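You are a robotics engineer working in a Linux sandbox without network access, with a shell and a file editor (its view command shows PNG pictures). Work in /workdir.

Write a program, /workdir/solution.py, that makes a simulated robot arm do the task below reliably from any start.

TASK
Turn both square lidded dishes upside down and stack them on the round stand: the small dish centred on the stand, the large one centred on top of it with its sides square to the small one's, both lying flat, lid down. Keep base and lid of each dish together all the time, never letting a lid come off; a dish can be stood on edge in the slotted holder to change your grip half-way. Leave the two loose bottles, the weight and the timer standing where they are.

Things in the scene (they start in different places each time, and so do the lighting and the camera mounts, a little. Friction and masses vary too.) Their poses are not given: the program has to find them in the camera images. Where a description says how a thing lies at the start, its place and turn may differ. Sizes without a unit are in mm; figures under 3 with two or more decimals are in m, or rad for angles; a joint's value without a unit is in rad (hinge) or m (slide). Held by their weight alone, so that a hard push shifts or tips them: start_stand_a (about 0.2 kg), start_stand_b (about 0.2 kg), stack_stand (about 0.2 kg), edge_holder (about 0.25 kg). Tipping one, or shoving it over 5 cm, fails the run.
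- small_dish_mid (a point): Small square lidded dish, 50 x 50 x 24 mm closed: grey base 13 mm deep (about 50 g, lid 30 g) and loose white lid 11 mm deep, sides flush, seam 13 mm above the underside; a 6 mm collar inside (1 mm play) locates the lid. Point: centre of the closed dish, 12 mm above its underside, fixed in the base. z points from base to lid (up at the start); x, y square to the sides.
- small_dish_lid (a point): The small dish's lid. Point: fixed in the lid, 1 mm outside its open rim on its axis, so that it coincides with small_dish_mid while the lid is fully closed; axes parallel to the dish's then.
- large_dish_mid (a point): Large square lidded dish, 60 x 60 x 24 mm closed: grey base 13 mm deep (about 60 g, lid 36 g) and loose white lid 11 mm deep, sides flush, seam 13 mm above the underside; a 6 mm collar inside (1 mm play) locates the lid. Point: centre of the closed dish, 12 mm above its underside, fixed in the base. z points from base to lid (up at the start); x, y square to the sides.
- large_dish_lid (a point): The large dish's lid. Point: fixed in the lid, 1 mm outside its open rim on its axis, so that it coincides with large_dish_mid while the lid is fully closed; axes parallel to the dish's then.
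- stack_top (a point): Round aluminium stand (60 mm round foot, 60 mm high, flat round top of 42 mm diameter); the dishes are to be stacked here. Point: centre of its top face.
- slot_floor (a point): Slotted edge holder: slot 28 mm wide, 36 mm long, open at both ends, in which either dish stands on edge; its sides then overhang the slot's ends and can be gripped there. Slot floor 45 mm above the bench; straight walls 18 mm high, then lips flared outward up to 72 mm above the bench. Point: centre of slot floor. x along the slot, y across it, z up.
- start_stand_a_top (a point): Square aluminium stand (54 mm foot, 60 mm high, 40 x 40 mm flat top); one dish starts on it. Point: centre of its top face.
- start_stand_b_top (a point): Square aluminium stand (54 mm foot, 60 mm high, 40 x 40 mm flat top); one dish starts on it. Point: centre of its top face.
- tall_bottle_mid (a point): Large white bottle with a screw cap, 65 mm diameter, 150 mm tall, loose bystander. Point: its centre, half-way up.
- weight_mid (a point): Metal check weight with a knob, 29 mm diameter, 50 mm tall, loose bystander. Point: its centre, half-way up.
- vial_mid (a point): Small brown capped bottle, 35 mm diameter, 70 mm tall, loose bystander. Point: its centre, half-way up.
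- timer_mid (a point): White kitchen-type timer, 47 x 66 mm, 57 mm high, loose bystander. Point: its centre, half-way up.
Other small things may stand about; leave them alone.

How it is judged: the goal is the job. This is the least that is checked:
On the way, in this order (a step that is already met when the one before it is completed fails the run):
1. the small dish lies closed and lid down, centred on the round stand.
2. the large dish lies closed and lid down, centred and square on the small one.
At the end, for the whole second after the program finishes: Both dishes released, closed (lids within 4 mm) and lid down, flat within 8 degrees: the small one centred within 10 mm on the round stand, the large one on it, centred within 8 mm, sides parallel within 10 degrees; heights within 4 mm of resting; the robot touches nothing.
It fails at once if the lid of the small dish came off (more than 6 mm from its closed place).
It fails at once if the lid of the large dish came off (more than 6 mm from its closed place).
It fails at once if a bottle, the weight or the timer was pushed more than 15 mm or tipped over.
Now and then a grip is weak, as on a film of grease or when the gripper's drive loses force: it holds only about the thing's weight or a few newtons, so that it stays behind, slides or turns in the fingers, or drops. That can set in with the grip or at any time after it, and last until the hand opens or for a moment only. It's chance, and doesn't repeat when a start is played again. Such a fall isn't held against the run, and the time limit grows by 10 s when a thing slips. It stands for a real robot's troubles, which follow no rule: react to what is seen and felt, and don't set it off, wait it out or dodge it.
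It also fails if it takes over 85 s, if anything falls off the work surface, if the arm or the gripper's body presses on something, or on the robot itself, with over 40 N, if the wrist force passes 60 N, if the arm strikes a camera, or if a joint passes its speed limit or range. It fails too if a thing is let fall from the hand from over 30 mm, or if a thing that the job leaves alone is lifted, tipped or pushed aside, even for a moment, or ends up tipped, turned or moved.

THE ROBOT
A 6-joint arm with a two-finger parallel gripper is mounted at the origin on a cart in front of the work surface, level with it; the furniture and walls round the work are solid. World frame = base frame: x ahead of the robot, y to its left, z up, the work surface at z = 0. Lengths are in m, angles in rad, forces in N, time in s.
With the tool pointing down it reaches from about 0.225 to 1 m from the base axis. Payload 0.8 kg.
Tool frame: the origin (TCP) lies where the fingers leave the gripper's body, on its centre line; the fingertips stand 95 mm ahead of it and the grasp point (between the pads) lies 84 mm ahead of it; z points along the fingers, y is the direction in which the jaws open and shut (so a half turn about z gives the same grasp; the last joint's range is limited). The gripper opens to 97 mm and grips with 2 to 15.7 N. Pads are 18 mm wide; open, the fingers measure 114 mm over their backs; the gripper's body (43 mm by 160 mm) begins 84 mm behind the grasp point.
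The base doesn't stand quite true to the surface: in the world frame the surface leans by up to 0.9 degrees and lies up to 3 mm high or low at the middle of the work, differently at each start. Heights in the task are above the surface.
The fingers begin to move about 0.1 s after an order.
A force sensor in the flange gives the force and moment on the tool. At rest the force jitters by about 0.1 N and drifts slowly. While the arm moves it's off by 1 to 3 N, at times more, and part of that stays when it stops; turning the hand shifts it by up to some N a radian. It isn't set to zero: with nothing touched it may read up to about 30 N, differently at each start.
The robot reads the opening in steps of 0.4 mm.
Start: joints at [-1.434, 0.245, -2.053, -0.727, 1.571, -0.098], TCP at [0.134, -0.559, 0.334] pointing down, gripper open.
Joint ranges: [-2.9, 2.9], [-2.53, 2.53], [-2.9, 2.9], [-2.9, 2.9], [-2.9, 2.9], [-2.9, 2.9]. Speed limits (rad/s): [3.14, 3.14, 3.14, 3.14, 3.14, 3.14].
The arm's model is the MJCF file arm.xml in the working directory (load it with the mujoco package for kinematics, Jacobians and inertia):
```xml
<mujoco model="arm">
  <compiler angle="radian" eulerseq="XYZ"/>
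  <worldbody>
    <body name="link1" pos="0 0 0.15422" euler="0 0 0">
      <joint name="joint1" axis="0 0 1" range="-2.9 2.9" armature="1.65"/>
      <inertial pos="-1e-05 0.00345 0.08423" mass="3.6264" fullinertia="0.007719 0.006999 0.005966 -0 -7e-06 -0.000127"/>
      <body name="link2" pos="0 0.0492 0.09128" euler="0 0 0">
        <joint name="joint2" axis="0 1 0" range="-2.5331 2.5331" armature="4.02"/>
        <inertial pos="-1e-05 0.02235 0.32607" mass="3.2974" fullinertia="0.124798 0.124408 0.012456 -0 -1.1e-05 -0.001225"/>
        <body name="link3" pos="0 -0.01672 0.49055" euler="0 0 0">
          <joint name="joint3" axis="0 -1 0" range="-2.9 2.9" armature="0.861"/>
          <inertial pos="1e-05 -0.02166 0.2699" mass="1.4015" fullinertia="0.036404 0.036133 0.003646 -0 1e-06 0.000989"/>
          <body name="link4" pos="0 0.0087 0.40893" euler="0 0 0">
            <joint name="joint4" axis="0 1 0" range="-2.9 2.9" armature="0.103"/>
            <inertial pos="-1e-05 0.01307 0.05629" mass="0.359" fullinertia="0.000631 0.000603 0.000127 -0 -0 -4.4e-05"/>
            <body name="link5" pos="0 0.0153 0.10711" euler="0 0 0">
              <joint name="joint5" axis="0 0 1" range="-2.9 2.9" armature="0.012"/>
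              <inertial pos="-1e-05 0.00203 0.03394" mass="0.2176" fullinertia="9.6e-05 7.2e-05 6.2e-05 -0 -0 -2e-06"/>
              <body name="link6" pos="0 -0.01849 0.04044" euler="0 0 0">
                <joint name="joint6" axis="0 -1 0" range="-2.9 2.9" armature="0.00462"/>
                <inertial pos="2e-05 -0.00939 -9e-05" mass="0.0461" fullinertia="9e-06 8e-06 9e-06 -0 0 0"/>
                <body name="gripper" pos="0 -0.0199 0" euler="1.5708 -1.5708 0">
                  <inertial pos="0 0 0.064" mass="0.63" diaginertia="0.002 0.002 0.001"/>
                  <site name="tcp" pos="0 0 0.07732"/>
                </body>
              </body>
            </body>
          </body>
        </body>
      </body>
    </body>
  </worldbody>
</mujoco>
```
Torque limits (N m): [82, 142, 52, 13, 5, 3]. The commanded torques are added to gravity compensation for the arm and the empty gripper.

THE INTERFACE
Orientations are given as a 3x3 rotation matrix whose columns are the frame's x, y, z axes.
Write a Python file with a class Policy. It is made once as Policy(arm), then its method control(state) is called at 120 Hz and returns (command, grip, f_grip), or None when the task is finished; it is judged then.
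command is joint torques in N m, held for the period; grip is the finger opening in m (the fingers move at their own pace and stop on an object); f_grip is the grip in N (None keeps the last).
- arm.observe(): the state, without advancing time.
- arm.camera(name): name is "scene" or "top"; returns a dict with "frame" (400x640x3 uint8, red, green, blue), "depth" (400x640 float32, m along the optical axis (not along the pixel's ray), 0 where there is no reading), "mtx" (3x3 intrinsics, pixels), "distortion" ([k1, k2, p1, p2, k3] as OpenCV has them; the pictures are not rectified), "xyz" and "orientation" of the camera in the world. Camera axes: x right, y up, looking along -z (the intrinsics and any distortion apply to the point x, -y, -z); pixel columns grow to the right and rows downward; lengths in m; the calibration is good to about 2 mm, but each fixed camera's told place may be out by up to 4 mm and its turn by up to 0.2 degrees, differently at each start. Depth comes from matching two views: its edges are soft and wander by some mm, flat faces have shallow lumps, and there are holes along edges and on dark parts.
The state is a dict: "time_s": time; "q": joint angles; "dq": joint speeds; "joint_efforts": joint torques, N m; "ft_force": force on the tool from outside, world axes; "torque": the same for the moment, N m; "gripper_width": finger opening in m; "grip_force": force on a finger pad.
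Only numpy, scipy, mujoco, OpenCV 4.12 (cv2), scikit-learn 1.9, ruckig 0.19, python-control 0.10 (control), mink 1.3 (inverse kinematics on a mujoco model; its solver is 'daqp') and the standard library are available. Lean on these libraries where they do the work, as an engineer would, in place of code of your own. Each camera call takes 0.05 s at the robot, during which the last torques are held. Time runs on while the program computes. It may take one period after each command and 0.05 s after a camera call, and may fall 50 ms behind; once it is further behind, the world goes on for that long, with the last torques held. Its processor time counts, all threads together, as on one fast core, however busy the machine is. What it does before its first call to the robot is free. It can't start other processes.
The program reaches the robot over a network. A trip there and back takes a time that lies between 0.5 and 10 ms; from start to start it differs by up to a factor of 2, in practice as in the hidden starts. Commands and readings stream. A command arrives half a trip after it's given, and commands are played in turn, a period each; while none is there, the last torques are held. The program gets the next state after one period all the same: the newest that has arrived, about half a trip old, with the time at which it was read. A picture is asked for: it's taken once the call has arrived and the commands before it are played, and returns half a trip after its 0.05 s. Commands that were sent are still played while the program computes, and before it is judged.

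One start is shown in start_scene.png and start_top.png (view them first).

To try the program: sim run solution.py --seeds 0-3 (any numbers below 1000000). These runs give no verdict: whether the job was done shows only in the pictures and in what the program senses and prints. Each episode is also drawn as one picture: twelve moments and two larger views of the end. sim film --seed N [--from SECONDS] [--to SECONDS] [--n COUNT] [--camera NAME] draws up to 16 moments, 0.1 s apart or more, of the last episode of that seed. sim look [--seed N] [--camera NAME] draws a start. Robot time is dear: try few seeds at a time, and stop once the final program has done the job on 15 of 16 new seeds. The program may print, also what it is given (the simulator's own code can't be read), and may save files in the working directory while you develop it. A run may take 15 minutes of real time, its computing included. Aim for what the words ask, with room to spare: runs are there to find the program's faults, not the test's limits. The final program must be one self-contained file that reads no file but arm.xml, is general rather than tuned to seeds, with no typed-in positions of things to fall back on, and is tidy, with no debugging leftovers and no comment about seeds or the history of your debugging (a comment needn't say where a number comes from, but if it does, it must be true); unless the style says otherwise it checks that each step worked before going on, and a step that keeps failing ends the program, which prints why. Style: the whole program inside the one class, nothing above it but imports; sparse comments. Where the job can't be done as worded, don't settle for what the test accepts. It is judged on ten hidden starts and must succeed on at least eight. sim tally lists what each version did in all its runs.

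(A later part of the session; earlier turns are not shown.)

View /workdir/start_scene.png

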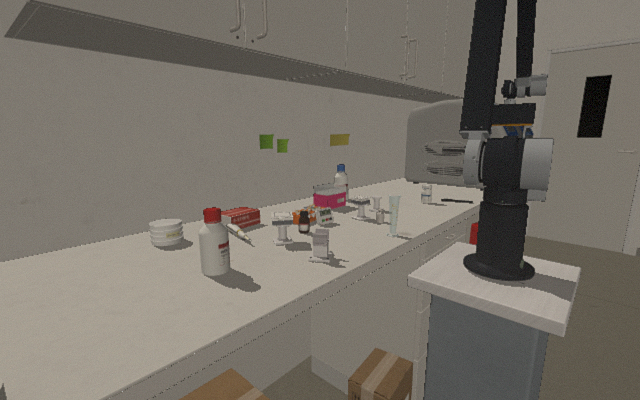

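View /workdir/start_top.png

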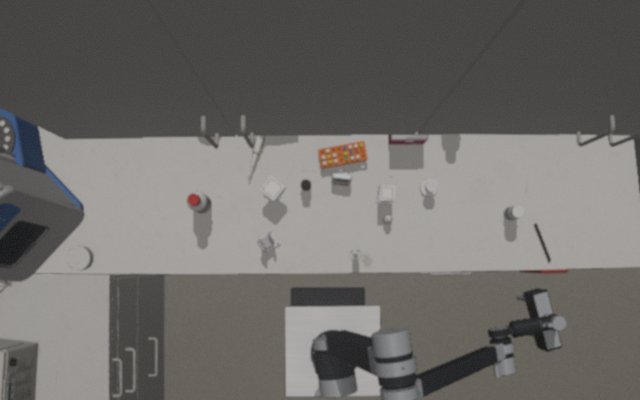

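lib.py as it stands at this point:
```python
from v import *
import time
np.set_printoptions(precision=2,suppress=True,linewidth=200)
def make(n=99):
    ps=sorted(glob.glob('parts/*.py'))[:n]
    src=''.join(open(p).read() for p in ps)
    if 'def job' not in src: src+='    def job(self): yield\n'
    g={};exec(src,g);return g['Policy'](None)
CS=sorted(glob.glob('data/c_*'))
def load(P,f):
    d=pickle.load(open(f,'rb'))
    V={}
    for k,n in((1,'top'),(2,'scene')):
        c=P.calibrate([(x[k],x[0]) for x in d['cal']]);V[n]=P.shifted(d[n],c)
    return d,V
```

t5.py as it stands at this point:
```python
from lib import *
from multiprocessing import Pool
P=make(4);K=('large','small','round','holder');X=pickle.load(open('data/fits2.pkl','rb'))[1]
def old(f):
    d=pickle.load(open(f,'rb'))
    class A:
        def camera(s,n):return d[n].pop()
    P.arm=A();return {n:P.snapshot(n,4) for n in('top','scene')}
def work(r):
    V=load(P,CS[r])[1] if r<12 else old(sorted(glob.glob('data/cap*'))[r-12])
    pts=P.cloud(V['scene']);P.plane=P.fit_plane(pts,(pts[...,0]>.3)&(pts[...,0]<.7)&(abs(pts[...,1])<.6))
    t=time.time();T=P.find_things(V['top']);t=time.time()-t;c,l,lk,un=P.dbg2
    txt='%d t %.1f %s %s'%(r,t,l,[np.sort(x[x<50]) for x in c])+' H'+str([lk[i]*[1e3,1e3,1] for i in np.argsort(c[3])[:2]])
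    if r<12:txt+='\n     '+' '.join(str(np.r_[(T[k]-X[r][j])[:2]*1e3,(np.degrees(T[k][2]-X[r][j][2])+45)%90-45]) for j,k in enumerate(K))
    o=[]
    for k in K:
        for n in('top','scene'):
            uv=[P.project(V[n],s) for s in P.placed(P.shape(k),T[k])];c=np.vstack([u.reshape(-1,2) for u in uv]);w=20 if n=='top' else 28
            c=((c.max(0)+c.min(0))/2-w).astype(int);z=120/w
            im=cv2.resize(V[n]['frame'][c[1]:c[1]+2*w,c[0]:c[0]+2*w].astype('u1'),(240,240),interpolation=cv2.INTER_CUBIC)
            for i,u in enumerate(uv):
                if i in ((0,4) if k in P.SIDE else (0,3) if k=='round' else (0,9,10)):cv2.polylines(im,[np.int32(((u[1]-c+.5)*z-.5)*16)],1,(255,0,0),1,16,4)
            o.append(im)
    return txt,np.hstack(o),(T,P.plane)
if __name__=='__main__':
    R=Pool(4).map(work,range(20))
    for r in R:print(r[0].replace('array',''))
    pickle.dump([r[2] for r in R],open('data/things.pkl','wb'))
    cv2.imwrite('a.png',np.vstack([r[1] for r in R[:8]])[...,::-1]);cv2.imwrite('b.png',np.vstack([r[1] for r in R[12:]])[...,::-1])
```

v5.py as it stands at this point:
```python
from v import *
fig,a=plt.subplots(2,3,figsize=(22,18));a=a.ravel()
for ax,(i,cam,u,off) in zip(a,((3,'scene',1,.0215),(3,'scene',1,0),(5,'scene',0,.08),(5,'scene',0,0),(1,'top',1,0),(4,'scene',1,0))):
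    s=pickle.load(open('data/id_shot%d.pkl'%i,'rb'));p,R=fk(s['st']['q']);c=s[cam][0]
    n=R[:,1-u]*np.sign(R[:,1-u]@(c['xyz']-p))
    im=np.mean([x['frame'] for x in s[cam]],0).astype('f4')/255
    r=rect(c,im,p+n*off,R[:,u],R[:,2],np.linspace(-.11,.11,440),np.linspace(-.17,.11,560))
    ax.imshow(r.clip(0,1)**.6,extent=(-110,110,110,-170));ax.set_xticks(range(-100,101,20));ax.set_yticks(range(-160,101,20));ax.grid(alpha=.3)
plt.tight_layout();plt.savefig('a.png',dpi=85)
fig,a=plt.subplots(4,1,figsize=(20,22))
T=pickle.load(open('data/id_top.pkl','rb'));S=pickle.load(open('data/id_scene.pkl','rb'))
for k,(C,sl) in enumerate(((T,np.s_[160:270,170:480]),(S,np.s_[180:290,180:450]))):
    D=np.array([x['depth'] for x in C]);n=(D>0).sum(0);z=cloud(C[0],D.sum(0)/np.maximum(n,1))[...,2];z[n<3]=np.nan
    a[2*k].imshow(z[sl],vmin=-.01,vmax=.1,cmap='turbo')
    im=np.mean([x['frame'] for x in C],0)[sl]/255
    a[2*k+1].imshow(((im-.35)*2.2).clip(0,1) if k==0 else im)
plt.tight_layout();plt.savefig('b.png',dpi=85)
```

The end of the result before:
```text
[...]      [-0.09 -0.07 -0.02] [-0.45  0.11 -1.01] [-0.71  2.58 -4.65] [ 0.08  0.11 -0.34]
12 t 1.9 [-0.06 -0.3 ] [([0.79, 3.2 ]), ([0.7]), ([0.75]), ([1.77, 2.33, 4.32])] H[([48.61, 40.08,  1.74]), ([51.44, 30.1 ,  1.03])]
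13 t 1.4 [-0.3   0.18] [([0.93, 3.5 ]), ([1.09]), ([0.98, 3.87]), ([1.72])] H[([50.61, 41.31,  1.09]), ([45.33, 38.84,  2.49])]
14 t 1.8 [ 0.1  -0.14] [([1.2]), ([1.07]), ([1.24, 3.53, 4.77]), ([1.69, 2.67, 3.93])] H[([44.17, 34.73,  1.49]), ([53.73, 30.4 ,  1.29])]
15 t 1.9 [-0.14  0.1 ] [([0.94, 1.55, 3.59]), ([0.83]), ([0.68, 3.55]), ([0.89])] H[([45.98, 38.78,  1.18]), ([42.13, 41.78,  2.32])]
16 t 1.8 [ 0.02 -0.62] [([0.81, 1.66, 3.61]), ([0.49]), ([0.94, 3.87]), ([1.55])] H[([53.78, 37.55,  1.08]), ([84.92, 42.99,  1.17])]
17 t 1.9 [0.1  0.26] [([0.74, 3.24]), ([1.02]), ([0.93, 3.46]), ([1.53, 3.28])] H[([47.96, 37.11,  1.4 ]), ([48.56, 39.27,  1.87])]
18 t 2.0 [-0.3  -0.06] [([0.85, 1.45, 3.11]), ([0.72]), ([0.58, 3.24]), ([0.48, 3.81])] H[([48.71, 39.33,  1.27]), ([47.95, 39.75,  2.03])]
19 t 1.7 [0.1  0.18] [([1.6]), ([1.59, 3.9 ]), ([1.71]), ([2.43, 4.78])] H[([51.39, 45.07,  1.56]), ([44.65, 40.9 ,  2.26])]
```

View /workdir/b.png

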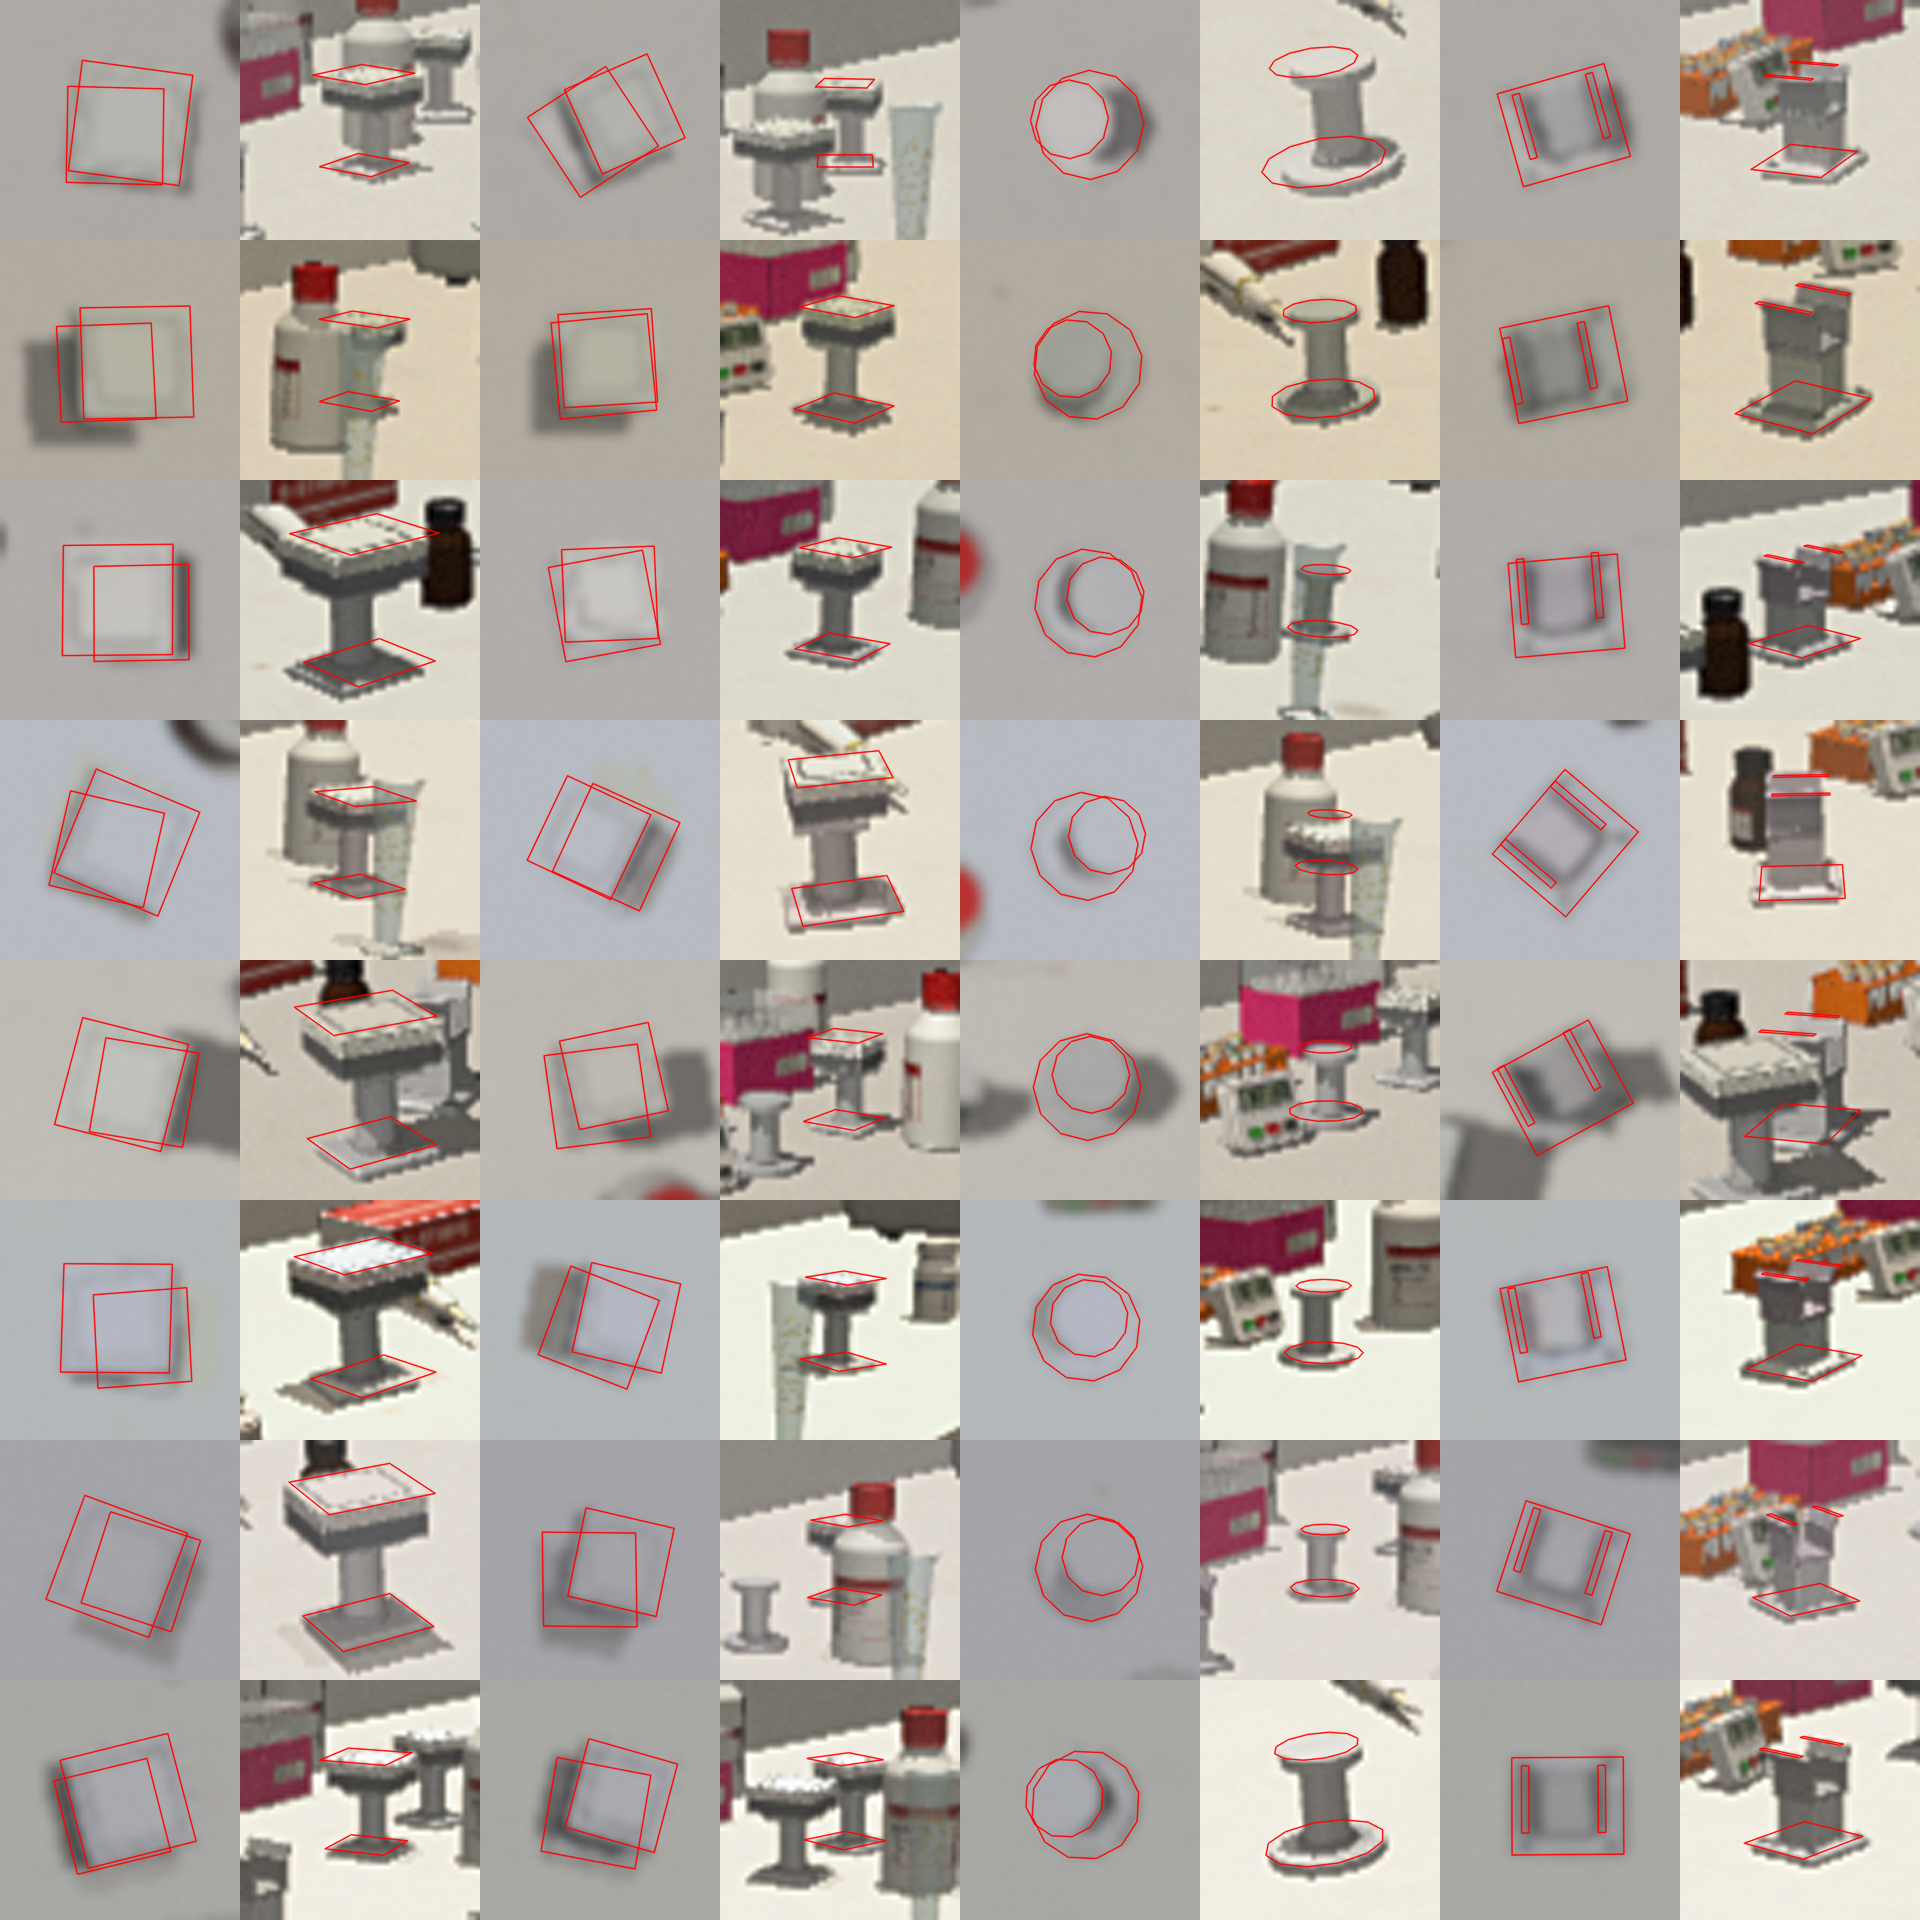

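```bash
cd /workdir; cat > t6.py <<'E'
from t5 import *
TH=pickle.load(open('data/things.pkl','rb'))
def w2(r):
    V=load(P,CS[r])[1] if r<12 else old(sorted(glob.glob('data/cap*'))[r-12]);T,P.plane=TH[r];v=V['top']
    h,z=P.height_map(v);tint=v['frame']/np.median(v['frame'][z&(abs(h)<.01)],0);pl,lk=P.blobs(v,h,z,tint);l=P.find_light(v,h,z,tint);o=[]
    for p,k in zip(pl,lk):
        if .038<k[0]<.058 and k[1]>.0325 and np.linalg.norm(p-T['round'][:2])>.02:
            x,left=P.best_pose(v,'holder',p,l);m=P.colour_misfit(v,'holder',x,.9);x,c=P.polish(m,P.descend(m,x,8)[0],100)
            t=tint[P.window(v,p,18)[2]];rg=(t[...,0]-t[...,1])
            o.append((int(np.linalg.norm(p-T['holder'][:2])>.02),left,c,k[2],np.ptp(rg),t.mean(2).min(),np.linalg.norm(x[:2]-p)*1e3))
    return np.array(sorted(o)).ravel()
for r in Pool(4).map(w2,range(20)):print(r)
E
OMP_NUM_THREADS=1 python t6.py
cat > parts/4_plan.py <<'E'
    # Keeping clear

    def arm_spheres(self):
        """Rows of (body, centre in the body, radius) that enclose the moving parts."""
        rods = [("link2", (0, 0.03, 0.09), (0, 0.03, 0.43), 0.042, 8),
                ("link3", (0, -0.075, 0), (0, 0.06, 0), 0.06, 3),
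                ("link3", (0, -0.022, 0.08), (0, -0.022, 0.38), 0.028, 10),
                ("link4", (0, -0.05, 0), (0, 0.035, 0), 0.036, 4),
                ("link4", (0, 0.0153, 0.04), (0, 0.0153, 0.12), 0.025, 4),
                ("link6", (0, 0.05, 0), (0, -0.01, 0), 0.026, 3)]
        rods += [("gripper", (x, -0.072, z), (x, 0.072, z), 0.0135, 9)
                 for x in (-0.0125, 0.0125) for z in (0.009, 0.029, 0.049, 0.069)]
        rods += [("gripper", (0, y, 0.09), (0, y, 0.166), 0.011, 6) for y in (-0.049, 0.049)]
        return np.array([(self.model.body(body).id, *centre, radius) for body, first, last, radius, count in rods
                         for centre in np.linspace(first, last, count)])

    def sphere_centres(self, path):
        body = self.spheres[:, 0].astype(int)
        centres = []
        for q in path:
            self.tool_pose(q)
            centres.append(self.data.xpos[body] + np.einsum("nij,nj->ni", self.data.xmat[body].reshape(-1, 3, 3), self.spheres[:, 1:4]))
        return np.array(centres)

E
cat > t7.py <<'E'
from lib import *
P=make(5);P.spheres=P.arm_spheres()
fig,a=plt.subplots(3,2,figsize=(20,20));a=a.ravel()
for ax,(i,n) in zip(a,((3,'scene'),(6,'scene'),(7,'scene'),(0,'top'),(7,'top'),(3,'top'))):
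    s=pickle.load(open('data/id_shot%d.pkl'%i,'rb'));c=s[n][0];C=P.sphere_centres([s['st']['q']])[0];uv=P.project(c,C);dep=-((C-c['xyz'])@c['orientation'])[:,2]
    ax.imshow((c['frame']/255)**.7)
    for u,d,r in zip(uv,dep,P.spheres[:,4]):ax.add_patch(plt.Circle(u,r/d*c['mtx'][0,0],fill=False,color='r',lw=.5))
    if n=='scene':ax.set_xlim(230,600);ax.set_ylim(290,-20)
    else: m=uv[:30].mean(0);ax.set_xlim(m[0]-150,m[0]+150);ax.set_ylim(400,160)
plt.tight_layout();plt.savefig('a.png',dpi=85)
E
python t7.py
```

View /workdir/a.png

```text
[0.   0.82 0.46 1.26 0.04 0.58 4.53 1.   2.71 2.02 1.91 0.27 0.47 2.1 ]
[0.   1.84 0.56 1.35 0.04 0.68 7.78 1.   2.84 2.74 2.06 0.29 0.37 1.63]
[0.   1.94 1.22 1.65 0.03 0.56 5.32 1.   2.74 2.11 2.34 0.3  0.41 1.87]
[0.   0.94 0.66 1.34 0.04 0.68 1.18 1.   2.79 1.79 2.17 0.23 0.49 3.69]
[0.   0.62 0.48 1.53 0.02 0.6  4.43 1.   3.15 3.22 2.17 0.2  0.35 2.28]
[0.   0.67 0.45 2.22 0.03 0.74 1.24 1.   2.3  1.83 1.86 0.23 0.55 1.77]
[0.   0.94 0.63 1.73 0.03 0.65 3.87 1.   2.95 2.17 2.35 0.31 0.37 2.08]
[0.   0.78 0.49 1.42 0.02 0.51 2.45 1.   2.58 2.72 1.88 0.24 0.49 4.68]
[0.   0.84 0.62 1.53 0.05 0.65 1.97 1.   1.81 2.57 2.13 0.23 0.45 6.48]
[0.   0.66 0.51 1.52 0.02 0.7  0.62 1.   2.6  2.69 2.06 0.2  0.55 3.07]
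[0.   1.07 0.82 1.19 0.05 0.77 0.87 1.   2.78 2.45 2.61 0.24 0.51 3.14]
[0.   0.7  0.57 1.61 0.02 0.62 2.33 1.   2.9  2.27 1.97 0.23 0.46 0.09]
[0.   1.35 0.58 1.74 0.03 0.63 6.32 1.   3.59 3.68 1.92 0.36 0.43 0.04]
[ 0.    1.55  1.12  1.09  0.04  0.54  3.3   1.    2.97  2.41  2.49  0.3   0.38 10.45]
[ 0.    1.22  0.84  1.49  0.04  0.61  1.86  1.    3.17  2.06  1.79  0.28  0.45 12.63]
[0.   0.87 0.63 1.18 0.05 0.67 4.71 1.   3.03 2.74 2.32 0.3  0.43 5.93]
[0.   1.12 1.48 1.08 0.03 0.42 4.82 1.   3.15 2.02 2.34 0.23 0.41 3.56]
[0.   1.36 0.82 1.4  0.07 0.67 6.17 1.   2.59 1.91 1.87 0.26 0.42 4.15]
[0.   0.44 0.35 1.27 0.03 0.73 0.57 1.   2.79 2.94 2.03 0.28 0.49 2.51]
[0.   1.8  0.83 1.56 0.02 0.61 6.26 1.   3.07 3.24 2.26 0.28 0.4  2.93]
```

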